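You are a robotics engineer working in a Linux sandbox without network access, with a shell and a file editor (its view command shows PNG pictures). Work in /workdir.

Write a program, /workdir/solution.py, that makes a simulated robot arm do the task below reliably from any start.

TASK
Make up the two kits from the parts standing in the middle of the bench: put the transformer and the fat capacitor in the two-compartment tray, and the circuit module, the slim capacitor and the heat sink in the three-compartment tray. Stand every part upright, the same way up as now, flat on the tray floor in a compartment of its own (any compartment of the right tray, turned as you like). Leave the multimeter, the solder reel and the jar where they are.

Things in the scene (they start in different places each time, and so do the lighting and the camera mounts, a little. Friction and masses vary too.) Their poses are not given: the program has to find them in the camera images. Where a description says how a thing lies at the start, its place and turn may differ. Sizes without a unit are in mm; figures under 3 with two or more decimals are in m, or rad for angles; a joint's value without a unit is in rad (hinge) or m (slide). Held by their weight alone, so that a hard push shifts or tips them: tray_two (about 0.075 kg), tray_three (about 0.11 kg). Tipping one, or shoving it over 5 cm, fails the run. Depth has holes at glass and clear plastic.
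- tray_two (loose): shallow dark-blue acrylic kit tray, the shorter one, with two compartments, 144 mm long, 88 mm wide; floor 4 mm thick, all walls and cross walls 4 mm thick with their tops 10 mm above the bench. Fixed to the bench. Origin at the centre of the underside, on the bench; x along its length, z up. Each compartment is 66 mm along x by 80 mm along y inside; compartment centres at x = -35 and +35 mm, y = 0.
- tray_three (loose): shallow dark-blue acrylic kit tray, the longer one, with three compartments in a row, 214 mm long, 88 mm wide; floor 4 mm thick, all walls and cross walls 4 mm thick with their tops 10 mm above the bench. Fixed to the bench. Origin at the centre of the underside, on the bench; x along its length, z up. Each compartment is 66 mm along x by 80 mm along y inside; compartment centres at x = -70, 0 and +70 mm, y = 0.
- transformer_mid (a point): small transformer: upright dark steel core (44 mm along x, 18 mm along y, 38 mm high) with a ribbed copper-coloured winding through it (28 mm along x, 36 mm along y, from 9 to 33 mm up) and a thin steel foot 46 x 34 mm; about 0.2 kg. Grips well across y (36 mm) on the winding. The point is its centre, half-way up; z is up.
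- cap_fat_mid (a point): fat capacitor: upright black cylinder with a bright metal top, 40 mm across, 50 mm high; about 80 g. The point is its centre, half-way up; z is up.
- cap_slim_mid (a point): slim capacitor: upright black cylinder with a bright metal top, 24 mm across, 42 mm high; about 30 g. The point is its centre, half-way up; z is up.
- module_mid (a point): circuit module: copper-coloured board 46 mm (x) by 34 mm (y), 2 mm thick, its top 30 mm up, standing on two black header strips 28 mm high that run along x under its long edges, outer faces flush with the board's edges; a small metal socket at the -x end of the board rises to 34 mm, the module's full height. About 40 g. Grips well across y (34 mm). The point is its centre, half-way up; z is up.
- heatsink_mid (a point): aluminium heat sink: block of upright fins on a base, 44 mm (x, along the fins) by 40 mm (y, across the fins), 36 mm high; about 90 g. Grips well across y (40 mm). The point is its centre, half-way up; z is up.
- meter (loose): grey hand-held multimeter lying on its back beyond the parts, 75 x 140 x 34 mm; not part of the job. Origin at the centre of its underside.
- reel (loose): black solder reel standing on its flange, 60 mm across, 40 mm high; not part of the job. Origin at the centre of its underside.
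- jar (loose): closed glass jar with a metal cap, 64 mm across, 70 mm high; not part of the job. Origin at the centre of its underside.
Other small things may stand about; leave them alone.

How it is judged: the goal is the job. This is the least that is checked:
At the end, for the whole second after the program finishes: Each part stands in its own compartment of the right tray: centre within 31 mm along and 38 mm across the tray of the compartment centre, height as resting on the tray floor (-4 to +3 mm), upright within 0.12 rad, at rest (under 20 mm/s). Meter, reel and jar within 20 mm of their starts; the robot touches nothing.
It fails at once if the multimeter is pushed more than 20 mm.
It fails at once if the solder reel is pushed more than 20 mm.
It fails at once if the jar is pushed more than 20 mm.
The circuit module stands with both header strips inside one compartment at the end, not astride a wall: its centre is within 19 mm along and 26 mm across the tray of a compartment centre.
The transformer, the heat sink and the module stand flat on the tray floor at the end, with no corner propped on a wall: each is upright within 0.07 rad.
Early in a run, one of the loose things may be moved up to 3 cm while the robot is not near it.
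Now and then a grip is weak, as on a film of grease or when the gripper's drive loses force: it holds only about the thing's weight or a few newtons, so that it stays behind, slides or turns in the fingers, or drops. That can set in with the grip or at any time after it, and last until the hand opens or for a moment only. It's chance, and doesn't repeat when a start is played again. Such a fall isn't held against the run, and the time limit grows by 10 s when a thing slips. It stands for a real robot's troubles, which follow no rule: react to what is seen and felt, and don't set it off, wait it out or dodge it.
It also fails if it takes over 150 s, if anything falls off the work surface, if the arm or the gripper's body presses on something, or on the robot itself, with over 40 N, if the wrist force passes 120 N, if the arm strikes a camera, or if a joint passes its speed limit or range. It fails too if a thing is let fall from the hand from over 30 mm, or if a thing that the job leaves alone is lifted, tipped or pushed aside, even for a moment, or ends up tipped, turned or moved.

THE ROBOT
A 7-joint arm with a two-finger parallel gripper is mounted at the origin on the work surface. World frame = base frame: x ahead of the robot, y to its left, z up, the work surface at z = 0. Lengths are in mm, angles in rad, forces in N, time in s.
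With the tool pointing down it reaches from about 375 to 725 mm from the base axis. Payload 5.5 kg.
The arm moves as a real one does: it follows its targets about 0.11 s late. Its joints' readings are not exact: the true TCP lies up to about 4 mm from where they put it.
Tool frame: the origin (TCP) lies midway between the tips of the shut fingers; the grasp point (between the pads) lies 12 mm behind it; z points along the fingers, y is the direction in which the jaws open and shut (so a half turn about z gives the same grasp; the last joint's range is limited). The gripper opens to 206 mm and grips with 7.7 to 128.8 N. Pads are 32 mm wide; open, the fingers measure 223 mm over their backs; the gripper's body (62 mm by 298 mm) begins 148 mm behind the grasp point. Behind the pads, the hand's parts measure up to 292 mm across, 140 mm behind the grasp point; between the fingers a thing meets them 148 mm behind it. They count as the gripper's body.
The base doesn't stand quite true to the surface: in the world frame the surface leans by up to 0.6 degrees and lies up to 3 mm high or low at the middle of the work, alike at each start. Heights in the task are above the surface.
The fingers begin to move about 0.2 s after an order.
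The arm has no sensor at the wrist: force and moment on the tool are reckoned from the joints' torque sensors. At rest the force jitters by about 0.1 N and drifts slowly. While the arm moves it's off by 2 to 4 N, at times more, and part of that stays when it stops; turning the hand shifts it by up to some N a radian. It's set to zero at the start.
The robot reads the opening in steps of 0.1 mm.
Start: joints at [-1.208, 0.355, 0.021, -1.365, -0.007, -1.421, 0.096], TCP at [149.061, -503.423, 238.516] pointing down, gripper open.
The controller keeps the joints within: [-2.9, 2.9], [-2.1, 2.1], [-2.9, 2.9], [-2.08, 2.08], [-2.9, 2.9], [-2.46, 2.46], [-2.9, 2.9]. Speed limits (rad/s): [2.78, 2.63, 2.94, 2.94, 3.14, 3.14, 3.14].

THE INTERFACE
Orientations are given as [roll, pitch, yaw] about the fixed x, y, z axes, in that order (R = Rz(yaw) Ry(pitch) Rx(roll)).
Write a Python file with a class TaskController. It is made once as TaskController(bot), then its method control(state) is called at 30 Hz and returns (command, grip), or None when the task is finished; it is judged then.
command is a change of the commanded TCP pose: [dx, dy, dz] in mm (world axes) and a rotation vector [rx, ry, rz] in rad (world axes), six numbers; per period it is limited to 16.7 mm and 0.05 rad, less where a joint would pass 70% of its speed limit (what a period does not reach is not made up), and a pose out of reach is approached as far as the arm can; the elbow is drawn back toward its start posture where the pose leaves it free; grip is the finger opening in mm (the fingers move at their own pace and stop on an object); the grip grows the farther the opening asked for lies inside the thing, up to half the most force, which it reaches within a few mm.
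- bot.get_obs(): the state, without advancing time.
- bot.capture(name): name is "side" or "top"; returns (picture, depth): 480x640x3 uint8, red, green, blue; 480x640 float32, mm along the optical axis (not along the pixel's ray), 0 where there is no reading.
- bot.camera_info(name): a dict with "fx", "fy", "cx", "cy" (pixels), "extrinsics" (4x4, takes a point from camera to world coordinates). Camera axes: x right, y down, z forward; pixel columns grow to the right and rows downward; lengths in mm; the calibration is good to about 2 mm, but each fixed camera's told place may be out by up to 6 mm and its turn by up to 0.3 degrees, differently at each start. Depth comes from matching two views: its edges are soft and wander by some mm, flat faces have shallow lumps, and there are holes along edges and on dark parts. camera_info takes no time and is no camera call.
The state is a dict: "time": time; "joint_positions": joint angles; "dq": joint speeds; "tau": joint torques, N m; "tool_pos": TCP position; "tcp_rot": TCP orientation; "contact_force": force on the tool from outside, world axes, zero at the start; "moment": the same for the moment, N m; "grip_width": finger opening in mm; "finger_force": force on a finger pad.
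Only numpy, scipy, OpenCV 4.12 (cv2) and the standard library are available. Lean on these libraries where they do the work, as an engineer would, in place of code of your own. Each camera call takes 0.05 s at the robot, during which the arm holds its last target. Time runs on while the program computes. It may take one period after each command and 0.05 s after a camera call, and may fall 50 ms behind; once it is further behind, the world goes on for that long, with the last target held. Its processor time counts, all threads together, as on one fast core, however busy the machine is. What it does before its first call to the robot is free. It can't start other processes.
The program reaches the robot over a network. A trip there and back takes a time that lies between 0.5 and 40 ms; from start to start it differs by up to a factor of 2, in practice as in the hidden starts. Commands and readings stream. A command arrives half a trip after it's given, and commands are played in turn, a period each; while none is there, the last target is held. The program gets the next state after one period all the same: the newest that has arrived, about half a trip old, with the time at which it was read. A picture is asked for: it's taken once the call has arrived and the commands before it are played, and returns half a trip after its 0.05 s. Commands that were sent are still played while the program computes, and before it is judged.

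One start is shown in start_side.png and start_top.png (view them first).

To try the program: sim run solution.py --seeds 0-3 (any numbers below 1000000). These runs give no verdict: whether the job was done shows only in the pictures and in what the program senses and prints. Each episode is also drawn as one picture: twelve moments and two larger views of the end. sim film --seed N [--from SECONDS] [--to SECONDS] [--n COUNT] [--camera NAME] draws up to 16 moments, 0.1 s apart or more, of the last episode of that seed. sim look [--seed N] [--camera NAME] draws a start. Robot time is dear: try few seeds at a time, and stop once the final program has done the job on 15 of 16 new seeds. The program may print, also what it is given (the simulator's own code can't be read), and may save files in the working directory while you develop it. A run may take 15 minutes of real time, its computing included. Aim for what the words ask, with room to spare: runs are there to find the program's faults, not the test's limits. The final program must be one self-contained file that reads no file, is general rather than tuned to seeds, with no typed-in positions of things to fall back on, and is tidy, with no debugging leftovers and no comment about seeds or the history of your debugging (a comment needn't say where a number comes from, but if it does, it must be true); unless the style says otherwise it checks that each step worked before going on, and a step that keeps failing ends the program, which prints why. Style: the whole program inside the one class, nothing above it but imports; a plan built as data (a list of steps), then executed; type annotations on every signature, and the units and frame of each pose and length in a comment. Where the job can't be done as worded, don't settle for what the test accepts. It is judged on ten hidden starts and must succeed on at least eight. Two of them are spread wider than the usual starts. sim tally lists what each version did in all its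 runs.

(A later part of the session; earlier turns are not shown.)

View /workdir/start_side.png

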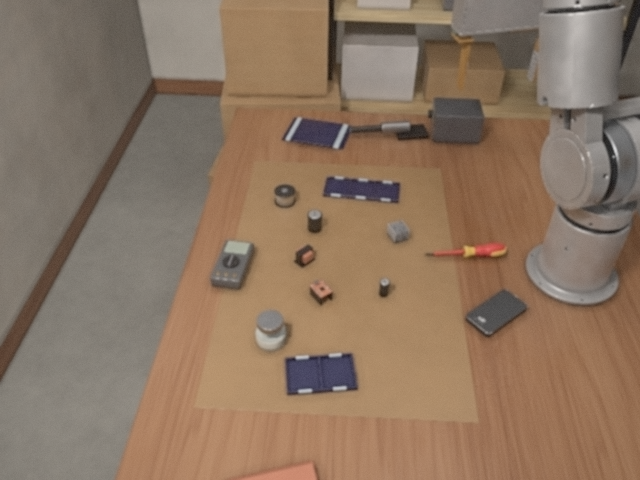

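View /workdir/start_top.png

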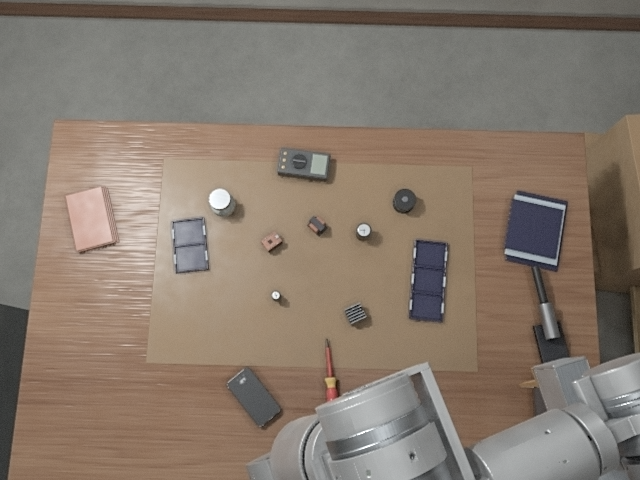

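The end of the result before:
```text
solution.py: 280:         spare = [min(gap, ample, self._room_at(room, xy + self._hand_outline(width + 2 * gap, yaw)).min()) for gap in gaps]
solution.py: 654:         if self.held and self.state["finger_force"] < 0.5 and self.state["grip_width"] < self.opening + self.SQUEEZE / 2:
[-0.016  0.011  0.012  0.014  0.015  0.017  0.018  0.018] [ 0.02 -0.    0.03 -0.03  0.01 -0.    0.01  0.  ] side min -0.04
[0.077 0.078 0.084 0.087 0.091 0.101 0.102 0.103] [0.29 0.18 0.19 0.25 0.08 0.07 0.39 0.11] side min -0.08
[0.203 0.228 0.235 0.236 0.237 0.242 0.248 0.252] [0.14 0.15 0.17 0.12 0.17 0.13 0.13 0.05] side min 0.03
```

```bash
cd /workdir && wc -l solution.py && sed -n 1,480p solution.py
```

```bash
cd /workdir && sed -n 480,1000p solution.py
```

```text
1016 solution.py
from collections import Counter
from collections.abc import Callable, Generator, Iterable
from contextlib import suppress
from itertools import product
from operator import attrgetter, itemgetter
from types import SimpleNamespace as Record
from typing import Any

import cv2
import numpy as np
from scipy import ndimage
from scipy.spatial.transform import Rotation


class TaskController:
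    """Makes up the two kits: look, plan one transfer as a list of steps, run it, look again.

    Units are mm, rad, N and s throughout; pixels are (column, row). Two frames are used:
      arm frame   - the world frame as the joint readings give it; every motion is in it.
      scene frame - the world frame as the top camera's told pose gives it; all that is seen is in it.
    They differ by up to a centimetre, so the offset is learnt from each part set down.
    A hand pose is [x, y, z, yaw, pitch] of the TCP in the arm frame. At pitch 0 the fingers
    point down; the pads lie along the yaw direction and the jaws move at right angles to it.
    """

    Motion = Generator[np.ndarray, None, Any]  # yields one command per period
    Step = tuple[Callable[..., Motion], dict[str, Any]]  # an action and its arguments

    class StepFailed(Exception):
        """A step did not work; the job goes on from a fresh look."""

    class JobFailed(Exception):
        """There is no point in going on."""

    # Parts, in order of preference. size: (x, y, z) in mm, part frame. solids: (colour, centre x,
    # centre y, length, width, bottom, top) in mm from the centre of the underside. As the top
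    # camera sees them - bulk: mean height in mm of a 45 mm square round the part; grain: least
    # fine contrast of its top; least: the lowest match score at which it counts as seen.
    PARTS = {
        "slim capacitor": Record(
            tray="three", size=(24, 24, 42), round=True, bulk=11, grain=0.11, least=0.62,
            solids=[("black", 0, 0, 24, 24, 0, 42), ("metal", 0, 0, 18, 18, 41, 42)]),
        "fat capacitor": Record(
            tray="two", size=(40, 40, 50), round=True, bulk=28, grain=0.0, least=0.7,
            solids=[("black", 0, 0, 40, 40, 0, 50), ("metal", 0, 0, 32, 32, 49, 50)]),
        "heat sink": Record(
            tray="three", size=(44, 40, 36), round=False, bulk=16, grain=0.14, least=0.6,
            solids=[("aluminium", 0, 0, 44, 40, 0, 6), ("black", 0, 0, 42, 38, 5, 7),
                    *[("aluminium", 0, y, 44, 3, 0, 36) for y in np.linspace(-18.4, 18.4, 6)]]),
        "circuit module": Record(
            tray="three", size=(46, 34, 34), round=False, bulk=18, grain=0.0, least=0.58,
            solids=[("black", 0, 14, 46, 6, 0, 28), ("black", 0, -14, 46, 6, 0, 28),
                    ("copper", 0, 0, 46, 34, 28, 30), ("steel", 2, 0, 10, 10, 29, 31),
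                    ("metal", -18, 0, 8, 8, 30, 34)]),
        "transformer": Record(
            tray="two", size=(46, 36, 38), round=False, bulk=21, grain=0.0, least=0.7,
            solids=[("black", 0, 0, 46, 34, 0, 2), ("copper", 0, 0, 28, 36, 9, 33),
                    ("steel", 0, 0, 44, 18, 0, 38)]),
    }
    LEAST_LYING = 0.35  # lowest match score of a lying part, which may be black on a dark tray
    LYING_DOUBT = 0.05  # taken off that score, so that a part stands unless clearly seen to lie
    # RGB of the materials under a light in which the bench has the grey level BENCH_GREY.
    COLOURS = {"metal": (195, 198, 200), "aluminium": (175, 177, 180), "copper": (190, 140, 120),
               "steel": (80, 80, 82), "black": (55, 55, 55)}
    BENCH_GREY = 135.0
    # Trays: outer (length, width) and the compartment centres along x, mm, tray frame.
    TRAYS = {"two": Record(size=(144, 88), cells=(-35, 35)),
             "three": Record(size=(214, 88), cells=(-70, 0, 70))}
    CELL = np.array([66.0, 80.0])  # mm, a compartment's inside along and across the tray
    FLOOR, WALL = 4.0, 10.0  # mm above the bench: tray floor, tops of the walls
    # Least seen gap to the walls, mm. A part propped on a wall leans away from it and can seem
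    # 7 mm clear, so the smaller gap holds only for one that was felt to land at floor level.
    WALL_GAP, SEATED_GAP = 8.0, 2.5

    PERIOD = 1 / 30  # s
    TRIES = 5  # per part
    REACH = (375.0, 725.0)  # mm from the base axis, fingers down
    PAD_WIDTH, FINGER = 32.0, 12.0  # mm; a finger's thickness includes its outward lean
    TIP_HEIGHT = 15.0  # mm, fingertips above the underside of a held part
    HOVER = 100.0  # mm, TCP height (arm frame) at which hand and part clear everything
    SQUEEZE = 1.2  # mm, opening asked for inside a held part: about 25 to 45 N, so it yields if it lands early
    FIRM = 12.0  # N, least finger force of a sound grip
    RELEASE = 12.0  # mm, added to the opening to let go
    FAST, CARRY, VERTICAL, TOUCH = 470.0, 170.0, 110.0, 6.0  # mm/s
    TURN_RATE = 1.25  # rad/s
    WRIST_RANGE = 2.4  # rad, most hand yaw to either side of the arm's bearing
    WRIST_LEAN = 270.0  # mm, about how far the wrist moves sideways when the hand tilts 45 degrees
    LEAN_REACH = (500.0, 760.0)  # mm from the base axis, where the wrist may then be
    WAYPOINTS = np.mgrid[370.0:730:25, -450:451:25].reshape(2, -1).T  # mm, a grid over the arm's reach
    MAP_CORNER, MAP_SHAPE, MAP_STEP = np.array([250.0, -560.0]), (560, 300), 2.0  # mm, cells, mm

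    def __init__(self, bot: Any) -> None:
        self.models = {name: self._build_model(part) for name, part in self.PARTS.items()}
        self.bot = bot
        self.job = self._run()
        self.state: dict[str, Any] = {}
        self.target = np.zeros(5)  # commanded hand pose
        self.opening = 0.0  # mm, commanded
        self.start = Record()  # hand pose and first joint's angle (rad) at the start
        self.held: Record | None = None  # the grip in progress
        self.last_move: Record | None = None  # a finished transfer, yet to be looked at
        self.handled: str | None = None  # the part touched since the last look
        self.seated: set[str] = set()  # parts last felt to land at the level that was due
        self.scene: Record | None = None
        self.alarmed = False  # whether the last plan was dropped because something had moved
        # Scene frame minus arm frame: (x, y) in mm and its four slopes in mm per mm.
        self.offset = np.zeros(6)
        self.offset_cov = np.diag([6.0, 6.0, 0.005, 0.005, 0.005, 0.005]) ** 2

    def control(self, state: dict[str, Any]) -> tuple[np.ndarray, float] | None:
        self.state = state
        try:
            return next(self.job), self.opening
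        except StopIteration:
            gaps = ", ".join(f"{name} {self._seen_gap(name):.0f}" for name in self.PARTS)
            print(f"Both kits are made up. Gaps to the walls, mm: {gaps}.")
        except (self.JobFailed, self.StepFailed) as reason:
            print(f"Stopped: {reason}")
        return None

    # ------------------------------------------------------------------ the job

    def _run(self) -> Motion:
        """Looks, then executes the next plan, until every part is seen in its place."""
        self.target = self._measured_pose()
        self.opening = float(self.state["grip_width"])
        self.start = Record(pose=self.target.copy(), first_joint=self.state["joint_positions"][0])
        tries: Counter[str] = Counter()
        trouble = "it was not seen in its place afterwards"
        while True:
            yield from self._look()
            waiting = [name for name in self.PARTS if not self._in_place(name)]
            if not waiting:
                return
            name, plan = self._next_plan(waiting)
            tries[name] += 1
            if tries[name] > self.TRIES:
                raise self.JobFailed(f"{self.TRIES} tries at the {name} failed, last because {trouble}")
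            try:
                for action, arguments in plan:
                    yield from action(**arguments)
            except self.StepFailed as reason:
                trouble = str(reason)
                print(f"{self.state['time']:.1f} s, {name}: {trouble}")
                yield from self._abandon()
            yield from self._rise()
            yield from self._park()

    def _in_place(self, name: str) -> bool:
        """Whether the part was seen upright, clear of the walls, in a compartment of its own."""
        least = self.SEATED_GAP if name in self.seated else self.WALL_GAP
        return not self.scene.parts[name].lying and self._seen_gap(name) >= least

    def _seen_gap(self, name: str) -> float:
        """Least gap in mm from a part to the walls of the free compartment that holds it; negative if none does."""
        part = self.scene.parts[name]
        outline = part.xy + self._outline(part, part.yaw)
        gaps = [self._wall_gaps(outline, cell.xy, cell.yaw).min() for cell in self._free_cells(name)]
        return max(gaps, default=-np.inf)

    def _wall_gaps(self, points: np.ndarray, centre: np.ndarray, yaw: float) -> np.ndarray:
        """Gaps in mm, along and across the tray, from points (scene frame) to a compartment's walls."""
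        return self.CELL / 2 - abs(self._rotate(points - centre, -yaw)).max(axis=0)

    def _free_cells(self, name: str) -> list[Record]:
        """The compartments (xy, yaw in the scene frame) of a part's tray that no other part is in."""
        kind = self.PARTS[name].tray
        tray = self.scene.trays[kind]
        cells = [Record(xy=tray.xy + self._rotate(np.array([x, 0.0]), tray.yaw), yaw=tray.yaw, middle=x == 0)
                 for x in self.TRAYS[kind].cells]
        others = np.array([part.xy for other, part in self.scene.parts.items() if other != name])
        return [cell for cell in cells
                if not (abs(self._rotate(others - cell.xy, -cell.yaw)) < self.CELL / 2 + 4).all(axis=1).any()]

    # ------------------------------------------------------------------ planning

    def _next_plan(self, waiting: list[str]) -> tuple[str, list[Step]]:
        """Chooses the part with room enough around it and lists the steps of its transfer."""
        options = []
        for rank, name in enumerate(waiting):
            part, room = self.scene.parts[name], self._room_map(name)
            if part.lying:
                ways = self._ways_to_stand_up(part, room) or self._ways_to_lay_out(part, room)
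            else:
                ways = self._ways_to_tray(part, room)
            options += [(grasp.merit + place.merit - 0.7 * rank, part, grasp, place, room) for grasp, place in ways]
        if not options:
            raise self.JobFailed(f"no room to move: {', '.join(waiting)}")
        _, part, grasp, place, room = max(options, key=itemgetter(0))
        hover = self._hand_pose(grasp.xy, self.HOVER, grasp.yaw)
        plan = [
            (self._travel, dict(goal=hover, opening=grasp.opening)),
            (self._check_undisturbed, {}),
            (self._descend, dict(z=grasp.z, pitch=grasp.pitch)),
            (self._grip, dict(part=part, width=grasp.width, tip_height=grasp.z - self._floor(part.xy))),
            (self._carry, dict(route=self._route(part, grasp, place, room), room=room)),
            (self._follow_tray, dict(kind=self.PARTS[part.name].tray)),
            (self._set_down, dict(z=place.z)),
            (self._release, {}),
        ]
        return part.name, plan

    # A grasp or a place holds the TCP's xy and z (mm, scene frame), the hand's yaw and pitch, and a
    # merit, which is roughly the room to spare in mm. A way is a (grasp, place) pair.

    def _ways_to_tray(self, part: Record, room: np.ndarray) -> list[tuple[Record, Record]]:
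        """Ways to set an upright part square in the middle of a free compartment."""
        z = self._floor(part.xy) + self.TIP_HEIGHT
        if part.round:
            grasps = [self._grasp(room, part.xy, z, yaw, part.size[1]) for yaw in np.arange(18) * np.pi / 18]
        else:
            grasps = [self._grasp(room, part.xy, z, part.yaw, part.size[1]),
                      self._grasp(room, part.xy, z, part.yaw + np.pi / 2, part.size[0], dislike=6.0)]
        ways = []
        for grasp, cell, quarters in product(filter(None, grasps), self._free_cells(part.name), range(2)):
            for yaw in self._wrist_yaws(cell.yaw + quarters * np.pi / 2, cell.xy):
                outline = cell.xy + self._outline(part, part.yaw + yaw - grasp.yaw)
                hand = cell.xy + self._hand_outline(grasp.width + self.RELEASE, yaw)
                to_things = self._room_at(room, np.vstack([hand, outline])).min()
                terms = self._placing_terms(part.xy, grasp.yaw, cell.xy, yaw)
                doubts = np.sqrt(np.diag(terms @ self.offset_cov @ terms.T))  # mm, along pads and jaws
                to_walls = (self._wall_gaps(outline, cell.xy, cell.yaw) - 2 * np.roll(doubts, quarters)).min()
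                merit = min(to_walls, 2 * to_things, 10) - 0.5 * abs(yaw - grasp.yaw)
                merit += 0.4 * min(doubts[0], 6) * (to_walls > 10)  # where it is safe, learn the most
                merit += 3 * (cell.middle == (part.name == "slim capacitor"))  # leaves most room for fingers
                if to_things > 1:
                    place = Record(xy=cell.xy, z=self.FLOOR + self.TIP_HEIGHT, yaw=yaw, pitch=0.0, merit=merit)
                    ways.append((grasp, place))
        return ways

    def _ways_to_stand_up(self, part: Record, room: np.ndarray) -> list[tuple[Record, Record]]:
        """Ways to grasp a lying part with the hand tilted, and stand it in its tray by tilting the other way.

        The part must point at or away from the side camera, or its top cannot be told from its foot.
        """
        axis, foot_to_tip, z = self._heading(part.yaw), 19.0, 16.0  # mm: keep the pads' corners off the floor
        xy = part.xy - (part.size[0] / 2 - foot_to_tip) * axis
        grasp = self._grasp(room, xy, z, part.yaw, part.size[1])
        if (not grasp or abs(np.cos(part.yaw - self._yaw_to_side_camera(part.xy))) < 0.87
                or self._over_tray(xy, 50) or not self._can_lean(room, xy, axis, grasp.opening)):
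            return []
        sense = np.sign(self._heading(grasp.yaw) @ axis)
        grasp.pitch = sense * np.pi / 4
        ways = []
        for cell, angle in product(self._free_cells(part.name), np.arange(12) * np.pi / 12):
            for yaw in self._wrist_yaws(angle, cell.xy, self.WRIST_RANGE - 0.3):
                lean = -sense * self._heading(yaw)
                xy = cell.xy - (part.size[2] / 2 - z) * lean
                if self._can_lean(room, xy, lean, grasp.width + self.RELEASE):
                    strain = abs(np.hypot(*(xy + self.WRIST_LEAN * lean)) - np.mean(self.LEAN_REACH)) / 50
                    merit = 18 + 3 * cell.middle - 0.5 * abs(yaw - grasp.yaw) - strain
                    place = Record(xy=xy, z=self.FLOOR + foot_to_tip, yaw=yaw, pitch=-grasp.pitch, merit=merit)
                    ways.append((grasp, place))
        return ways

    def _ways_to_lay_out(self, part: Record, room: np.ndarray) -> list[tuple[Record, Record]]:
        """Ways to move a lying part to open bench and point it at the side camera, ready to be stood up."""
        tip_height = min(part.size[2] / 2 - 5, self.TIP_HEIGHT)
        grasp = self._grasp(room, part.xy, self._floor(part.xy) + tip_height, part.yaw, part.size[1])
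        if not grasp:
            return []
        if any(self._over_tray(xy, 4) for xy in part.xy + self._hand_outline(grasp.opening, grasp.yaw)):
            grasp.z = max(grasp.z, self.WALL + 2.5)
        ways = []
        for xy in self.WAYPOINTS[self._room_at(room, self.WAYPOINTS) > 55]:
            yaw = self._yaw_to_side_camera(xy)
            leans = [self._heading(yaw + turn) for turn in (-0.15, 0.15, np.pi - 0.15, np.pi + 0.15)]
            if not self._over_tray(xy, 70) and all(self._can_lean(room, xy, lean, 80) for lean in leans):
                merit = 6 + min(self._room_at(room, xy[None])[0], 100) / 10 - np.hypot(*(xy - part.xy)) / 100
                ways += [(grasp, Record(xy=xy, z=grasp.z - self._floor(part.xy), yaw=hand_yaw, pitch=0.0,
                                        merit=merit - abs(hand_yaw - grasp.yaw)))
                         for hand_yaw in self._wrist_yaws(yaw, xy)]
        return ways

    def _grasp(self, room: np.ndarray, xy: np.ndarray, z: float, yaw: float, width: float,
               dislike: float = 0.0) -> Record | None:
        """A grasp across a width (mm) at the opening that best shares out the room, if there is any."""
        ample = 4 + 2.5 * self._offset_doubt()  # mm, a gap beyond which more is of no use
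        gaps = np.arange(4.0, ample + 2)
        spare = [min(gap, ample, self._room_at(room, xy + self._hand_outline(width + 2 * gap, yaw)).min()) for gap in gaps]
        best = int(np.argmax(spare))
        if spare[best] <= 1:
            return None
        return Record(xy=xy, z=z, yaw=self._wrist_yaws(yaw, xy)[0], pitch=0.0, width=width,
                      opening=width + 2 * gaps[best], merit=spare[best] - dislike)

    def _can_lean(self, room: np.ndarray, xy: np.ndarray, lean: np.ndarray, opening: float) -> bool:
        """Whether there is reach and room for the hand to lean 45 degrees in a direction from xy (mm, scene frame)."""
        wrist = np.hypot(*(xy + self.WRIST_LEAN * lean))
        hand = self._hand_outline(opening, np.arctan2(lean[1], lean[0]))
        fingers = np.vstack([xy + step * lean + hand for step in (0, 20, 40)])
        return self.LEAN_REACH[0] < wrist < self.LEAN_REACH[1] and self._room_at(room, fingers).min() > 3

    def _route(self, part: Record, grasp: Record, place: Record, room: np.ndarray) -> list[np.ndarray]:
        """Hand poses for the carry: low and round other things if there is a way, else over them.

        Even the low route lets a part that has slid to the fingertips pass over the tray walls.
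        """
        vias, share = self.WAYPOINTS, np.linspace(0, 1, 30)[:, None, None]
        paths = np.concatenate([grasp.xy + share * (vias - grasp.xy), vias + share * (place.xy - vias)])
        steps = np.linalg.norm(np.diff(paths, axis=0, prepend=paths[:1]), axis=2)
        progress = steps.cumsum(axis=0) / (steps.sum(axis=0) + 1e-6)
        load = np.vstack([self._hand_outline(grasp.width, grasp.yaw), self._outline(part, part.yaw)])
        swept = paths[:, :, None] + self._rotate(load[::2], (place.yaw - grasp.yaw) * progress[..., None])
        gaps = self._room_at(room, swept).min(axis=2)
        radius = np.linalg.norm(paths, axis=2)
        clear = (gaps >= min(6 + self._offset_doubt(), gaps[0, 0] - 1, gaps[-1, 0] - 1)).all(axis=0)
        reachable = ((radius >= min(self.REACH[0] + 10, radius[0, 0], radius[-1, 0]) - 1)
                     & (radius <= max(self.REACH[1] - 10, radius[0, 0], radius[-1, 0]) + 1)).all(axis=0)
        cost = (steps * (1 + np.maximum(45 - gaps, 0) / 10)).sum(axis=0) + 1e4 * ~clear + 1e5 * ~reachable
        best = int(np.argmin(cost))
        z = part.size[2] + self.WALL + 3 if clear[best] and not grasp.pitch else self.HOVER
        via_yaw = grasp.yaw + (place.yaw - grasp.yaw) * progress[len(share), best]
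        return [self._hand_pose(grasp.xy, z, grasp.yaw, grasp.pitch), self._hand_pose(grasp.xy, z, grasp.yaw),
                self._hand_pose(vias[best], z, via_yaw),
                self._hand_pose(place.xy, z, place.yaw), self._hand_pose(place.xy, z, place.yaw, place.pitch)]

    def _yaw_to_side_camera(self, xy: np.ndarray) -> float:
        """The direction (scene frame) from a point on the bench to the side camera."""
        x, y = self.scene.side.eye[:2] - xy
        return float(np.arctan2(y, x))

    def _floor(self, xy: np.ndarray) -> float:
        """Height in mm of what a part stands on at xy (scene frame)."""
        return self.FLOOR * self._over_tray(xy)

    def _wrist_yaws(self, yaw: float, xy: np.ndarray, most: float = WRIST_RANGE) -> list[float]:
        """The hand yaws that give this jaw direction at xy and that the last joint allows, easiest first."""
        bearing = np.arctan2(xy[1], xy[0])
        nearest = (yaw - bearing + np.pi / 2) % np.pi - np.pi / 2
        return [bearing + turn for turn in (nearest, nearest - np.pi, nearest + np.pi) if abs(turn) < most]

    def _over_tray(self, xy: np.ndarray, margin: float = 0.0) -> bool:
        """Whether a point (mm, scene frame) lies within either tray, or within a margin (mm) of it."""
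        return any((2 * (abs(self._rotate(xy - tray.xy, -tray.yaw)) - margin) < self.TRAYS[kind].size).all()
                   for kind, tray in self.scene.trays.items())

    def _room_map(self, moving: str) -> np.ndarray:
        """Distance in mm from each map cell (scene frame) to all but the trays and the part to be moved."""
        taken = self.scene.clutter.copy()
        for name, part in self.scene.parts.items():
            if name != moving:
                self._fill(taken, (part.xy + self._outline(part, part.yaw) - self.MAP_CORNER) / self.MAP_STEP)
        return self.MAP_STEP * cv2.distanceTransform(1 - taken, cv2.DIST_L2, 5)

    def _room_at(self, room: np.ndarray, xy: np.ndarray) -> np.ndarray:
        """Reads a room map at points (mm, scene frame)."""
        cells = np.moveaxis((xy - self.MAP_CORNER) / self.MAP_STEP, -1, 0)[::-1]
        return ndimage.map_coordinates(room, cells, order=1, mode="nearest")

    # ------------------------------------------------------------------ geometry

    @staticmethod
    def _rotate(xy: np.ndarray, angle: float | np.ndarray) -> np.ndarray:
        """Turns points about the z axis."""
        turned = (xy[..., 0] + 1j * xy[..., 1]) * np.exp(1j * angle)
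        return np.stack([turned.real, turned.imag], axis=-1)

    @staticmethod
    def _heading(yaw: float) -> np.ndarray:
        """The level unit vector at this yaw."""
        return np.array([np.cos(yaw), np.sin(yaw)])

    def _rectangle(self, size: Iterable[float], yaw: float) -> np.ndarray:
        """Points (mm from its centre) round a rectangle of this (length, width), turned by yaw."""
        side = np.stack([np.linspace(-0.5, 0.5, 8, endpoint=False), np.full(8, -0.5)], axis=1)
        square = np.vstack([self._rotate(side, k * np.pi / 2) for k in range(4)])
        return self._rotate(square * np.array(size), yaw)

    def _outline(self, part: Record, yaw: float) -> np.ndarray:
        """Points (mm from its centre) round the footprint of a seen part, were it at this yaw."""
        if part.round:
            return self._rotate(np.array([part.size[0] / 2, 0]), np.arange(32) * np.pi / 16)
        return self._rectangle(part.size[:2], yaw)

    def _hand_outline(self, opening: float, yaw: float) -> np.ndarray:
        """Points (mm from the TCP) round both fingers at this opening."""
        return self._rectangle((self.PAD_WIDTH, opening + 2 * self.FINGER), yaw)

    @staticmethod
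    def _grid(shape: tuple[int, ...]) -> np.ndarray:
        """The (column, row) of every cell of an image."""
        return np.indices(shape)[::-1].transpose(1, 2, 0)

    @staticmethod
    def _fill(mask: np.ndarray, points: np.ndarray) -> np.ndarray:
        """Sets the convex hull of the points (column, row) in a mask, and returns the mask."""
        hull = cv2.convexHull(np.rint(points * 16).astype(np.int32))
        return cv2.fillConvexPoly(mask, hull, 1, shift=4)

    # ------------------------------------------------------------------ scene frame to arm frame

    def _offset_terms(self, xy: np.ndarray) -> np.ndarray:
        """The 2 x 6 matrix that takes self.offset to the offset in mm at xy (scene frame)."""
        return np.hstack([np.eye(2), np.kron(np.eye(2), xy - [np.mean(self.REACH), 0])])

    def _offset_doubt(self) -> float:
        """Standard deviation of the offset in its least known direction, mm."""
        return float(np.sqrt(np.linalg.eigvalsh(self.offset_cov[:2, :2])[-1]))

    def _hand_pose(self, xy: np.ndarray, z: float, yaw: float, pitch: float = 0.0) -> np.ndarray:
        """The hand pose (arm frame) over a point given in mm in the scene frame."""
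        return np.r_[xy - self._offset_terms(xy) @ self.offset, z, yaw, pitch]

    def _scene_xy(self, pose: np.ndarray) -> np.ndarray:
        """The (x, y) in mm, scene frame, of a hand pose."""
        return pose[:2] + self._offset_terms(pose[:2]) @ self.offset

    def _update_offset(self, terms: np.ndarray, seen: np.ndarray, noise: list[float]) -> None:
        """Kalman update for seen = terms @ offset (mm); readings beyond belief are left out."""
        surprise = seen - terms @ self.offset
        spread = terms @ self.offset_cov @ terms.T + np.diag(noise) ** 2
        if surprise @ np.linalg.solve(spread, surprise) < 16:
            gain = self.offset_cov @ terms.T @ np.linalg.inv(spread)
            self.offset = self.offset + gain @ surprise
            self.offset_cov = self.offset_cov - gain @ terms @ self.offset_cov

    def _guess_offset(self, from_top: dict[str, Record], from_side: dict[str, Record]) -> None:
        """A first estimate of the offset from the trays, as the side camera errs independently of the top one."""
        gaps = [from_top[kind].xy - tray.xy for kind, tray in from_side.items()]
        gaps = [gap for gap in gaps if np.hypot(*gap) < 30]
        if gaps:
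            self._update_offset(np.eye(2, 6), np.mean(gaps, axis=0), [8.0, 8.0])

    def _placing_terms(self, start: np.ndarray, start_yaw: float, end: np.ndarray, end_yaw: float) -> np.ndarray:
        """The 2 x 6 matrix that takes the offset to a moved part's seen error along pads and jaws.

        The jaws centre the part, but along the pads it keeps the error with which it was gripped.
        start and end are in mm, scene frame; the yaws are the hand's.
        """
        terms = self._rotate(np.eye(2), end_yaw) @ self._offset_terms(end)
        terms[0] -= self._heading(start_yaw) @ self._offset_terms(start)
        return terms

    def _learn_offset(self, move: Record, seen: np.ndarray) -> None:
        """Refines the offset from where (mm, scene frame) a part is seen after being set down."""
        error = self._rotate(seen - move.released[:2], -move.released[3])
        error[0] -= self._heading(move.gripped[3]) @ (move.part.xy - move.gripped[:2])
        terms = self._placing_terms(move.part.xy, move.gripped[3], seen, move.released[3])
        self._update_offset(terms, error, [2.0 if move.landed else 4.0, 1.8])

    # ------------------------------------------------------------------ steps

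    def _travel(self, goal: np.ndarray, opening: float | None = None) -> Motion:
        """Swings the empty hand round the base to a hand pose, setting the opening (mm) on the way."""
        if opening is not None:
            self.opening = opening
        ends = np.array([self.target, goal])
        ends[:, 0], ends[:, 1] = np.hypot(ends[:, 0], ends[:, 1]), np.arctan2(ends[:, 1], ends[:, 0])
        arc = np.linspace(ends[0], ends[1], 12)
        arc[:, 0], arc[:, 1] = arc[:, 0] * np.cos(arc[:, 1]), arc[:, 0] * np.sin(arc[:, 1])
        yield from self._move(arc, self.FAST)
        yield from self._arrive()
        if abs(self.state["grip_width"] - self.opening) > 3 and opening is not None:
            yield from self._wait(1.0)
            if abs(self.state["grip_width"] - self.opening) > 3:
                raise self.StepFailed("the fingers did not reach their opening")

    def _check_undisturbed(self) -> Motion:
        """Makes sure, just before reaching down, that nothing has moved since the plan was made."""
        moved = len(self._shifts(self.scene.landmarks)) > 0
        yield from self._wait(self.PERIOD)
        self.alarmed = moved and not self.alarmed  # an alarm that outlasts a fresh look is false
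        if self.alarmed:
            raise self.StepFailed("something on the bench has moved")

    def _descend(self, z: float, pitch: float) -> Motion:
        """Tilts the hand and lowers the open fingers round the part to a TCP height (mm, arm frame)."""
        if pitch:
            yield from self._move([np.r_[self.target[:4], pitch]], self.CARRY)
            yield from self._arrive()
        if (yield from self._move([self._at_height(z)], self.VERTICAL, stop_force=12.0)):
            raise self.StepFailed("the fingers met something on the way down")
        yield from self._arrive()

    def _grip(self, part: Record, width: float, tip_height: float) -> Motion:
        """Closes on the part, tip_height (mm) above its underside, until its width (mm) is firmly held."""
        self.handled = part.name
        self.seated.discard(part.name)
        for _ in range(3):
```

```text
        for _ in range(3):
            self.opening = width - self.SQUEEZE
            yield from self._await_fingers()
            found, force = self.state["grip_width"], self.state["finger_force"]
            if force > self.FIRM and abs(found - width) < 7:
                self.held = Record(part=part, width=found, tip_height=tip_height, gripped=self._measured_pose())
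                return
            self.opening = found + self.RELEASE
            yield from self._await_fingers()
            if not self.SQUEEZE / 4 < found - width + self.SQUEEZE < 7:
                raise self.StepFailed(f"the fingers closed to {found:.1f} mm on a {width:.0f} mm part")
        raise self.StepFailed(f"the grip stayed weak, at {force:.1f} N")

    def _carry(self, route: list[np.ndarray], room: np.ndarray) -> Motion:
        """Lifts the part to the first hand pose and takes it through the others.

        If the grip weakens, the carry is given up at the first place where the part can be put down.
        """
        def give_up_at(pose: np.ndarray) -> bool:
            if self.state["finger_force"] > self.FIRM or route[0][4]:
                return False
            xy = self._scene_xy(pose)
            return (np.hypot(*(pose - route[0])[:2]) < 2
                    or (self._room_at(room, xy[None])[0] > 48 and not self._over_tray(xy, 38)))

        for poses, speed in ((route[:1], self.VERTICAL), (route[1:], self.CARRY)):
            if (yield from self._move(poses, speed, halt=give_up_at)):
                raise self.StepFailed(f"the grip weakened to {self.state['finger_force']:.1f} N")
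        yield from self._arrive()

    def _follow_tray(self, kind: str) -> Motion:
        """Shifts the hand along with the tray, should that have moved since the plan was made."""
        tray = self.scene.trays[kind]
        if not self._over_tray(self._scene_xy(self.target)):
            return
        shifts = self._shifts(tray.xy + self._rectangle(self.TRAYS[kind].size, tray.yaw)[::8])
        if len(shifts) >= 2:
            yield from self._move([self.target + np.r_[np.median(shifts, axis=0), 0, 0, 0]], self.CARRY)
            yield from self._arrive()

    def _set_down(self, z: float) -> Motion:
        """Lowers the part until it is felt to land, which is due at this TCP height (mm, arm frame).

        A part that has slid down in the fingers lands early; that is confirmed by a slow second touch.
        """
        for _ in range(4):
            early = yield from self._move([self._at_height(z + 6)], 0.4 * self.VERTICAL, stop_force=8.0)
            yield from self._wait(0.4 if early else 0.1)
            lowest = max(self.target[2] - 7, z - 6) if early else z - 6
            landed = yield from self._move([self._at_height(lowest)], self.TOUCH, stop_force=6.0)
            if landed or lowest <= z - 6:  # in a weak grip the part yields, and no landing is felt
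                self.held.landed, self.held.above = landed, self.state["tool_pos"][2] - z
                return
        raise self.JobFailed("the force on the hand is too unsteady to feel the part land")

    def _release(self) -> Motion:
        """Lets go of the part, and keeps the move for learning the offset if it went as planned."""
        move, self.held = self.held, None
        move.released = self._measured_pose()
        if move.above < 6 and not move.part.lying and self.state["finger_force"] > 0.5:
            self.last_move = move
        if move.landed and move.above < 2.5:
            self.seated.add(move.part.name)
        self.opening = move.width + self.RELEASE
        yield from self._await_fingers()
        if self.state["finger_force"] > 2:
            raise self.StepFailed("the fingers did not come free of the part")

    def _abandon(self) -> Motion:
        """After a failed step, puts down whatever is still held."""
        if self.held is not None:
            with suppress(self.StepFailed):  # the part may yet slip out on the way down
                yield from self._wait(0.15)
                yield from self._set_down(self.held.tip_height + self._floor(self._scene_xy(self.target)))
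                yield from self._release()

    def _rise(self) -> Motion:
        """Takes the empty hand straight up, clear of everything, and points it down."""
        yield from self._move([self._at_height(max(self.HOVER, self.target[2]))], 1.5 * self.VERTICAL)
        if self.target[4]:
            yield from self._move([np.r_[self.target[:4], 0.0]], self.CARRY)

    def _park(self, further: float = 0.0) -> Motion:
        """Clears the cameras' view by swinging the hand out past its start, and further (rad) if asked.

        It is the elbow that hides the bench, and it trails the hand, so the first joint is checked too.
        """
        start, outward = self.start.pose, np.sign(self.start.first_joint)
        for swing in outward * (np.array([0.35, 0.5, 0.65]) + further):
            yield from self._travel(np.r_[self._rotate(start[:2], swing), start[2], start[3] + swing, 0.0])
            if outward * (self.state["joint_positions"][0] - self.start.first_joint) > further:
                return

    # ------------------------------------------------------------------ motion

    def _measured_pose(self) -> np.ndarray:
        """The hand pose that the joints report, with the yaw taken nearest the commanded one."""
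        _, pitch, yaw = self.state["tcp_rot"]
        yaw = self.target[3] + (yaw - self.target[3] + np.pi) % (2 * np.pi) - np.pi
        return np.r_[self.state["tool_pos"], yaw, pitch]

    def _at_height(self, z: float) -> np.ndarray:
        """The commanded hand pose at another height (mm, arm frame)."""
        return np.r_[self.target[:2], z, self.target[3:]]

    def _command(self, pose: np.ndarray) -> np.ndarray:
        """Makes a hand pose the target and returns the change as a command."""
        old, new = Rotation.from_euler("ZY", [self.target[3:], pose[3:]])
        change = np.r_[pose[:3] - self.target[:3], (new * old.inv()).as_rotvec()]
        self.target = pose.copy()
        return change

    def _move(self, poses: Iterable[np.ndarray], speed: float, stop_force: float = np.inf,
              halt: Callable[[np.ndarray], bool] | None = None) -> Motion:
        """Moves smoothly through hand poses at up to speed (mm/s), watching any held part.

        Returns True if it stopped short: at once when the upward force on the hand grew by
        stop_force (N), or gently at a pose a little ahead that halt asked for.
        """
        poses = np.array([self.target, *poses])
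        legs = np.diff(poses, axis=0)
        times = np.maximum(np.linalg.norm(legs[:, :3], axis=1) / speed,
                           np.linalg.norm(legs[:, 3:], axis=1) / self.TURN_RATE) + 1e-6
        times = np.r_[0, times.cumsum()]
        ease = 2 if speed <= self.TOUCH else 7  # periods: half the time to get up to speed
        clock = np.arange(-ease, times[-1] / self.PERIOD + ease + 1) * self.PERIOD
        track = np.stack([np.interp(clock, times, column) for column in poses.T], axis=1)
        track = ndimage.convolve1d(track, np.hanning(2 * ease + 1) / ease, axis=0, mode="nearest")
        unloaded = self.state["contact_force"][2]
        for index, pose in enumerate(track[1:], 1):
            yield self._command(pose)
            self._watch_grip()
            if self.state["contact_force"][2] - unloaded > stop_force:
                yield self._command(self._at_height(min(self.state["tool_pos"][2] + 1, pose[2] + 16)))
                return True
            ahead = track[min(index + 3, len(track) - 1)]
            if halt is not None and halt(ahead):
                for left in np.linspace(1, 0, 7)[1:] ** 2:
                    yield self._command(ahead + left * (pose - ahead))
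                return True
        return False

    def _arrive(self) -> Motion:
        """Waits for the arm to reach its target, making up for any motion that it cut short."""
        goal = self.target.copy()
        for _ in range(3):
            for _ in range(15):
                yield from self._wait(self.PERIOD)
                error = goal - self._measured_pose()
                if np.linalg.norm(error[:3]) < 1.5 and abs(error[3:]).max() < 0.01:
                    return
            if np.linalg.norm(error[:3]) < 5 and abs(error[3:]).max() < 0.03:
                return
            self.target = self._measured_pose()
            yield from self._move([goal], self.CARRY)
        raise self.StepFailed(f"the arm cannot reach {goal[:3].round()}")

    def _wait(self, seconds: float) -> Motion:
        """Holds the target, watching any held part."""
        for _ in range(round(seconds / self.PERIOD)):
            yield np.zeros(6)
            self._watch_grip()

    def _await_fingers(self) -> Motion:
        """Waits until the fingers have started and stopped again."""
        yield from self._wait(0.35)
        for _ in range(20):
            before = self.state["grip_width"]
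            yield from self._wait(0.1)
            if abs(self.state["grip_width"] - before) < 0.15:
                return

    def _watch_grip(self) -> None:
        """Fails the step if the held part has left the fingers."""
        if self.held and self.state["finger_force"] < 0.5 and self.state["grip_width"] < self.opening + self.SQUEEZE / 2:
            self.held = None
            raise self.StepFailed("it slipped out of the fingers")

    # ------------------------------------------------------------------ seeing

    def _look(self) -> Motion:
        """Surveys the bench; if something is missing, swings the arm further out and looks again."""
        for further in (0.0, 0.15, None):
            missing = self._survey()
            yield from self._wait(self.PERIOD)
            if not missing:
                return
            if further is not None:
                yield from self._park(further)
        raise self.JobFailed(f"cannot find: {', '.join(missing)}")

    def _survey(self) -> list[str]:
        """Finds trays, parts and all else and stores them as self.scene, or returns what is missing."""
        top, side = self._view("top", 3), self._view("side", 1)
        relief = self._relief(top)
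        trays = self._find_trays(top, relief)
        if self.scene is not None:  # a tray that has not moved was seen best while it was emptier
            trays.update({kind: tray for kind, tray in self.scene.trays.items()
                          if kind not in trays or np.hypot(*(trays[kind].xy - tray.xy)) < 4})
        top.backdrop = self._backdrop(top, trays)
        top.bulk, top.grain = cv2.blur(relief, (17, 17)), self._grain(top)
        spots = self._spots(top, relief)
        parts = self._find_parts(top, spots)
        missing = [f"{kind}-compartment tray" for kind in self.TRAYS if kind not in trays]
        missing += [name for name in self.PARTS if name not in parts]
        if missing:
            return missing
        for name, part in parts.items():
            if part.lying or (name == self.handled and part.round):
                side.backdrop = self._backdrop(side, trays)
                parts[name] = self._settle_posture(top, side, part, parts.values())
        if self.scene is None:
            self._guess_offset(trays, self._find_trays(side, self._relief(side)))
        elif self.last_move is not None and not parts[self.handled].lying:
            self._learn_offset(self.last_move, parts[self.handled].xy)
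        self.last_move = self.handled = None
        self.scene = Record(trays=trays, parts=parts, top=top, side=side,
                            clutter=self._clutter(top, relief, trays, parts),
                            landmarks=np.array(spots + [part.xy for part in parts.values()]))
        return []

    def _view(self, camera: str, frames: int) -> Record:
        """The mean of a few frames, with the camera's place (eye, mm) and its projection."""
        pictures, depths = map(np.array, zip(*[self.bot.capture(camera) for _ in range(frames)]))
        info = self.bot.camera_info(camera)
        pose = np.array(info["extrinsics"], float)
        lens = np.array([[info["fx"], 0, info["cx"]], [0, info["fy"], info["cy"]], [0, 0, 1]])
        return Record(camera=camera, picture=pictures.mean(axis=0, dtype=np.float32),
                      depth=depths.sum(axis=0) / np.maximum((depths > 0).sum(axis=0), 1),
                      eye=pose[:3, 3], to_pixel=lens @ pose[:3, :3].T)

    @staticmethod
    def _project(view: Record, points: np.ndarray) -> np.ndarray:
        """Pixels of points (mm, scene frame)."""
        rays = (points - view.eye) @ view.to_pixel.T
        return rays[..., :2] / rays[..., 2:]

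    @staticmethod
    def _rays(view: Record, pixels: np.ndarray) -> np.ndarray:
        """Directions (scene frame) through pixels, per mm of depth."""
        return np.insert(pixels, 2, 1, axis=-1) @ np.linalg.inv(view.to_pixel).T

    @staticmethod
    def _sample(image: np.ndarray, pixel: np.ndarray) -> float:
        """The value of a one-channel image at a pixel."""
        return float(cv2.getRectSubPix(image, (1, 1), tuple(pixel))[0, 0])

    def _on_level(self, view: Record, pixels: np.ndarray, z: float) -> np.ndarray:
        """The (x, y) in mm, scene frame, at which pixels show the level z."""
        rays = self._rays(view, pixels)
        return (view.eye + rays * (z - view.eye[2]) / rays[..., 2:])[..., :2]

    def _find_trays(self, view: Record, relief: np.ndarray) -> dict[str, Record]:
        """Trays (xy, yaw in the scene frame): flat rectangles of the right sizes, bluer than the bench."""
        blue = self._blueness(view.picture)
        disc = cv2.getStructuringElement(cv2.MORPH_ELLIPSE, (11, 11))
        trays: dict[str, Record] = {}
        for level in (-0.12, -0.09, -0.06, -0.03, 0.0, 0.04):  # the light decides which one is the edge
            mask = (cv2.resize(blue, None, fx=2, fy=2) > level).astype(np.uint8)
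            mask = cv2.morphologyEx(mask, cv2.MORPH_OPEN, disc)
            for outline in cv2.findContours(mask, cv2.RETR_EXTERNAL, cv2.CHAIN_APPROX_SIMPLE)[0]:
                edge = self._on_level(view, outline[:, 0] / 2 - 0.25, self.WALL / 2)
                centre, sides, degrees = cv2.minAreaRect(edge.astype(np.float32))
                found = Record(xy=np.array(centre), yaw=np.radians(degrees + 90 * (sides[0] < sides[1])))
                for kind, tray in self.TRAYS.items():
                    misfit = np.linalg.norm(np.sort(sides)[::-1] - tray.size)  # mm
                    if misfit > 22 or not self.REACH[0] < np.hypot(*centre) < self.REACH[1] + 50:
                        continue
                    cover = self._tray_cover(view, kind, found) > 0
                    found.merit = min(100 * np.percentile(blue[cover], 80), 10) - misfit
                    flat = np.percentile(relief[cover], 30) < 18
                    if flat and (kind not in trays or found.merit > trays[kind].merit):
                        trays[kind] = found
< truncated lines 274-285 >
...   return self._fill(np.zeros(view.depth.shape, np.uint8), pixels)

    def _backdrop(self, view: Record, trays: dict[str, Record]) -> np.ndarray:
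        """The picture as it would be with only the empty trays on the bench; also sets view.light."""
        backdrop = cv2.medianBlur(view.picture.astype(np.uint8), 71).astype(np.float32)
        view.light = backdrop.mean(axis=2) / self.BENCH_GREY
        for kind, tray in trays.items():
            cover = self._tray_cover(view, kind, tray) > 0
            blue = self._blueness(view.picture)[cover]
            backdrop[cover] = np.median(view.picture[cover][blue >= np.median(blue)], axis=0)
        return backdrop

    def _relief(self, view: Record) -> np.ndarray:
        """Height in mm of each pixel above a plane fitted to the bench, 0 outside the work area.

        Also sets view.heights, the plain z in mm (scene frame) of every pixel.
        """
        points = view.eye + self._rays(view, self._grid(view.depth.shape)) * view.depth[..., None]
        view.heights = np.where(view.depth > 0, points[..., 2], 0)
        x, y, z = np.moveaxis(points, -1, 0)
        near = (view.depth > 0) & (x > self.MAP_CORNER[0]) & (np.hypot(x, y) < self.REACH[1] + 125) & (z > -40)
        sample = points[near][::7]
        terms, plane = np.insert(sample[:, :2], 2, 1, axis=1), np.array([0, 0, np.median(sample[:, 2])])
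        for band in (15, 9):  # mm
            flat = abs(sample[:, 2] - terms @ plane) < band
            plane = np.linalg.lstsq(terms[flat], sample[flat, 2], rcond=None)[0]
        height = np.where(near, z - plane[0] * x - plane[1] * y - plane[2], 0).astype(np.float32)
        return cv2.GaussianBlur(height, (0, 0), 2) / (cv2.GaussianBlur(near.astype(np.float32), (0, 0), 2) + 1e-3)

    @staticmethod
    def _grain(view: Record) -> np.ndarray:
        """Local contrast at the scale of the heat sink's fins, as a share of the brightness."""
        grey = np.log(view.picture.mean(axis=2) + 10)
        fine = grey - cv2.GaussianBlur(grey, (0, 0), 1.2)
        return np.sqrt(cv2.GaussianBlur(fine ** 2, (0, 0), 2.0))

    @staticmethod
    def _tint_gap(picture: np.ndarray, reference: np.ndarray) -> np.ndarray:
        """How far each pixel's hue is from the reference's; shadows hardly count."""
        hues = [image / (image.mean(axis=2, keepdims=True) + 10) for image in (picture, reference)]
        gap = hues[0] - hues[1]
        return np.linalg.norm(gap - gap.mean(axis=2, keepdims=True), axis=2)

    def _spots(self, view: Record, relief: np.ndarray) -> list[np.ndarray]:
        """Places (mm, scene frame) within reach where height or colour suggests a small thing."""
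        local = cv2.medianBlur(view.picture.astype(np.uint8), 29).astype(np.float32)
        odd = self._tint_gap(view.picture, local) * (view.picture[..., 2] - view.picture[..., 1] < 12)
        return self._add_peaks(self._add_peaks([], view, relief, 14), view, cv2.GaussianBlur(odd, (0, 0), 3.5), 0.04)

    def _add_peaks(self, spots: list[np.ndarray], view: Record, field: np.ndarray, least: float) -> list[np.ndarray]:
        """Adds to the spots (mm, scene frame) those peaks of an image that are within reach and off the arm."""
        off_arm = cv2.dilate(view.heights, np.ones((25, 25), np.uint8)) < self.HOVER + 30
        peaks = (field == cv2.dilate(field, np.ones((15, 15), np.uint8))) & (field > least) & off_arm
        for xy in self._on_level(view, np.argwhere(peaks)[:, ::-1], 30.0):
            within = xy[0] > self.MAP_CORNER[0] + 50 and self.REACH[0] - 35 < np.hypot(*xy) < self.REACH[1] + 80
            if within and all(np.hypot(*(xy - other)) > 12 for other in spots):
                spots.append(xy)
        return spots

    def _clutter(self, view: Record, relief: np.ndarray, trays: dict[str, Record],
                 parts: dict[str, Record]) -> np.ndarray:
        """Map (scene frame) of the bench covered by things that are neither tray nor part."""
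        known = np.zeros(view.depth.shape, np.uint8)
        for kind, tray in trays.items():
            known |= self._tray_cover(view, kind, tray)
        for part in parts.values():
            outline = part.xy + self._outline(part, part.yaw)
            prism = np.vstack([np.insert(outline, 2, z, axis=1) for z in (0, part.size[2])])
            self._fill(known, self._project(view, prism))
        beyond = cv2.distanceTransform(1 - known, cv2.DIST_L2, 5)  # pixels
        dark = view.picture.mean(axis=2) < 0.4 * view.backdrop.mean(axis=2)
        odd = dark | (self._tint_gap(view.picture, view.backdrop) > 0.13)
        things = ((odd & (beyond > 2.5)) | ((relief > 22) & (beyond > 6))).astype(np.uint8)
        things = cv2.morphologyEx(things, cv2.MORPH_OPEN, np.ones((3, 3), np.uint8))
        grid = self.MAP_CORNER + self.MAP_STEP * self._grid(self.MAP_SHAPE)
        pixels = self._project(view, np.insert(grid, 2, 0, axis=-1)).astype(np.float32)
        return cv2.remap(things, pixels, None, cv2.INTER_NEAREST)

    def _shifts(self, points: np.ndarray) -> np.ndarray:
        """The (x, y) shifts in mm of those landmarks (scene frame) that moved since the last look.

        Moved means a good match at a new place where there was none before, so neither a
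        landmark that the arm now hides nor a plain edge counts.
        """
        shifts = []
        for before in (self.scene.top, self.scene.side):
            now = self._view(before.camera, 1)
            for pixel in self._project(before, np.insert(points, 2, 15, axis=1)).round():
                patch = cv2.getRectSubPix(before.picture, (23, 23), tuple(pixel))
                old, new = (cv2.matchTemplate(cv2.getRectSubPix(view.picture, (55, 55), tuple(pixel)), patch,
                                              cv2.TM_CCOEFF_NORMED) for view in (before, now))
                _, best, _, at = cv2.minMaxLoc(new)
                if best > max(0.88, new[15:18, 15:18].max() + 0.05, old[at[::-1]] + 0.15):
                    ends = self._on_level(before, np.array([pixel, pixel + at - 16]), 15.0)
                    shifts.append(ends[1] - ends[0])
        return np.array(shifts)

    # ------------------------------------------------------------------ finding parts by drawing them

    def _build_model(self, part: Record) -> Record:
        """A part's surface as coloured points 1 mm apart, about its centre in the part frame."""
        x, y, z = np.mgrid[-26:26, -26:26, -2:53] + 0.5
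        paint = np.zeros(x.shape + (3,), np.float32)
        for colour, middle_x, middle_y, length, width, bottom, top in part.solids:
            extent = (np.hypot if part.round else np.maximum)(abs(x - middle_x) / length, abs(y - middle_y) / width)
            paint[(extent <= 0.5) & (z > bottom) & (z < top)] = self.COLOURS[colour]
        solid = paint.any(axis=-1)
        skin = solid & ~ndimage.binary_erosion(solid)
        normals = -np.stack(np.gradient(solid.astype(float)), axis=-1)[skin]
        normals /= np.linalg.norm(normals, axis=1, keepdims=True) + 1e-6
        points = np.stack([x, y, z - part.size[2] / 2], axis=-1)[skin] - 0.5 * normals
        return Record(points=points, normals=normals, colours=paint[skin])

    # A seen part holds its name, match score, xy (mm, scene frame) and yaw, its size in mm along that
    # yaw, across it and up, and whether it is lying. A lying part's yaw is where its top points.

    def _find_parts(self, view: Record, spots: list[np.ndarray]) -> dict[str, Record]:
        """The parts: where they were last seen or set down, or else at whichever spots fit them best."""
        parts: dict[str, Record] = {}
        if self.scene is None:
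            fits = [fit for name in self.PARTS for fit in self._search(view, name, False, spots)]
        else:
            for name, before in self.scene.parts.items():
                fit = self._refine(view, before)
                if name != self.handled and fit.score >= before.score - 0.06:
                    parts[name] = fit
            if move := self.last_move:
                yaw = move.part.yaw + move.released[3] - move.gripped[3]
                guess = Record(name=self.handled, lying=False, xy=self._scene_xy(move.released), yaw=yaw)
                fit = self._refine(view, guess)
                if fit.score >= self.PARTS[fit.name].least + 0.05:
                    parts[fit.name] = fit
            fits = self._search_changes(view, spots, parts)
        for fit in sorted(fits, key=attrgetter("score"), reverse=True):
            if fit.name not in parts and self._apart(fit.xy, parts.values()):
                fit = self._refine(view, fit)
                if fit.score >= (self.LEAST_LYING if fit.lying else self.PARTS[fit.name].least):
                    parts[fit.name] = fit
        return parts

    def _search_changes(self, view: Record, spots: list[np.ndarray], found: dict[str, Record]) -> list[Record]:
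        """Fits of the parts not yet found: each is where it was, or where the picture has since changed."""
        change = cv2.GaussianBlur(abs(view.picture - self.scene.top.picture).mean(axis=2), (0, 0), 3)
        change -= cv2.medianBlur(change.astype(np.uint8), 41)  # shifting shadows are broad

        def changed(xy: np.ndarray) -> bool:
            return self._sample(change, self._project(view, np.r_[xy, 25.0])) > 5

        spots = self._add_peaks(list(filter(changed, spots)), view, change, 5.0)
        spots = [xy for xy in spots if self._apart(xy, found.values())]
        fits = []
        for name, before in self.scene.parts.items():
            if name not in found:
                postures = (False, True) if self.PARTS[name].round else (False,)  # only capacitors are slender
                fits += [fit for lying in postures for fit in self._search(view, name, lying, spots + [before.xy])
                         if changed(fit.xy) or np.hypot(*(fit.xy - before.xy)) < 10]
        return fits

    @staticmethod
    def _apart(xy: np.ndarray, fits: Iterable[Record]) -> bool:
        """Whether a place (mm) is too far from all these fits to be the same thing."""
        return all(np.hypot(*(xy - fit.xy)) > 24 for fit in fits)

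    def _search(self, view: Record, name: str, lying: bool, spots: list[np.ndarray]) -> list[Record]:
        """The best few fits of a part in one posture, over all spots and all turns."""
        rough = [self._best_fit(view, name, lying, xy, np.arange(3) * np.pi / 3) for xy in spots]
        kept: list[Record] = []
        for fit in sorted(rough, key=attrgetter("score"), reverse=True):
            if len(kept) < 3 and self._apart(fit.xy, kept):
                kept.append(fit)
        return [self._best_fit(view, name, lying, fit.xy, np.arange(24) * np.pi / 12) for fit in kept]

    def _refine(self, view: Record, guess: Record) -> Record:
        """The best fit close to an earlier one."""
        return self._best_fit(view, guess.name, guess.lying, guess.xy, guess.yaw + np.radians(np.arange(-9, 10, 3)))

    def _best_fit(self, view: Record, name: str, lying: bool, xy: np.ndarray, yaws: np.ndarray) -> Record:
        """The best fit in the top view within 20 mm of xy (scene frame), marked down for wrong height or grain."""
        part, patch = self.PARTS[name], self._patch(view, xy)
        if part.round and not lying:
            yaws = yaws[:1]
        fit = max((self._fit(view, patch, name, lying, xy, yaw) for yaw in yaws), key=attrgetter("score"))
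        pixel = self._project(view, np.r_[fit.xy, fit.size[2]])
        fit.score -= 0.012 * max(abs(self._sample(view.bulk, pixel) - part.bulk) - 9, 0)
        fit.score -= self.LYING_DOUBT if lying else 1.5 * max(part.grain - self._sample(view.grain, pixel), 0)
        return fit

    def _settle_posture(self, top: Record, side: Record, part: Record, parts: Iterable[Record]) -> Record:
        """Decides from both cameras whether a capacitor stands or lies, and which end is its top."""
        def from_side(fit: Record) -> Record:
            return self._fit(side, self._patch(side, fit.xy), fit.name, fit.lying, fit.xy, fit.yaw)

        standing = self._best_fit(top, part.name, False, part.xy, np.zeros(1))
        lying = self._refine(top, self._best_fit(top, part.name, True, part.xy, np.arange(24) * np.pi / 12))
        if self._heading(lying.yaw) @ (side.eye[:2] - lying.xy) > 0:
            lying.yaw += np.pi
        if standing.score + from_side(standing).score > lying.score + from_side(lying).score:
            return standing
        # The end facing the side camera is black if it is the foot; the metal top mirrors the bench.
        between_cameras = np.median([from_side(other).xy - other.xy for other in parts if not other.lying], axis=0)
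        end = lying.xy + between_cameras - lying.size[0] / 2 * self._heading(lying.yaw)
        pixel = self._project(side, np.r_[end, lying.size[2] / 2])
        brightness = cv2.getRectSubPix(side.picture, (3, 3), tuple(pixel)).mean() / self.BENCH_GREY
        if brightness > 0.51 * self._sample(side.light, pixel):
            lying.yaw += np.pi
        return lying

    @staticmethod
    def _features(picture: np.ndarray, drawn: bool) -> np.ndarray:
        """Log brightness and two hues of a doubled picture; a drawn one gets the camera's blur."""
        red, green, blue = cv2.split(picture)
        grey = (red + green + blue) / 3 + 10
        soft = cv2.GaussianBlur(grey, (15, 15), 2.8)
        red, blue = red - green, blue - green
        if drawn:
            red, blue = cv2.GaussianBlur(red, (15, 15), 2.8), cv2.GaussianBlur(blue, (15, 15), 2.8)
            grey = cv2.GaussianBlur(grey, (5, 5), 1.1)
        return cv2.merge([np.log(grey), 4 * red / soft, 3 * blue / soft])

    def _patch(self, view: Record, xy: np.ndarray) -> Record:
        """What differs from the backdrop round xy (mm, scene frame), at twice the picture's scale."""
        middle = self._project(view, np.r_[xy, 22.0]).round()
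        picture, backdrop = (
            cv2.resize(cv2.getRectSubPix(image, (48, 48), tuple(middle - 0.5)), None, fx=2, fy=2,
                       interpolation=cv2.INTER_CUBIC).clip(0) for image in (view.picture, view.backdrop))
        plain = self._features(backdrop, drawn=True)
        features = self._features(picture, drawn=False) - plain
        return Record(corner=middle - 24.25, features=features, squares=features ** 2,
                      backdrop=backdrop[16:80, 16:80], plain=plain[16:80, 16:80],
                      light=self._sample(view.light, middle))

    def _fit(self, view: Record, patch: Record, name: str, lying: bool, xy: np.ndarray, yaw: float) -> Record:
        """Draws the part as the camera would see it and slides it over the patch; 1 is a perfect score."""
        part, model = self.PARTS[name], self.models[name]
        turn = Rotation.from_euler("ZY", [yaw, np.pi / 2 * lying]).as_matrix()
        size = part.size[::-1] if lying else part.size
        centre = np.r_[xy, (size[2] + self.FLOOR) / 2]
```

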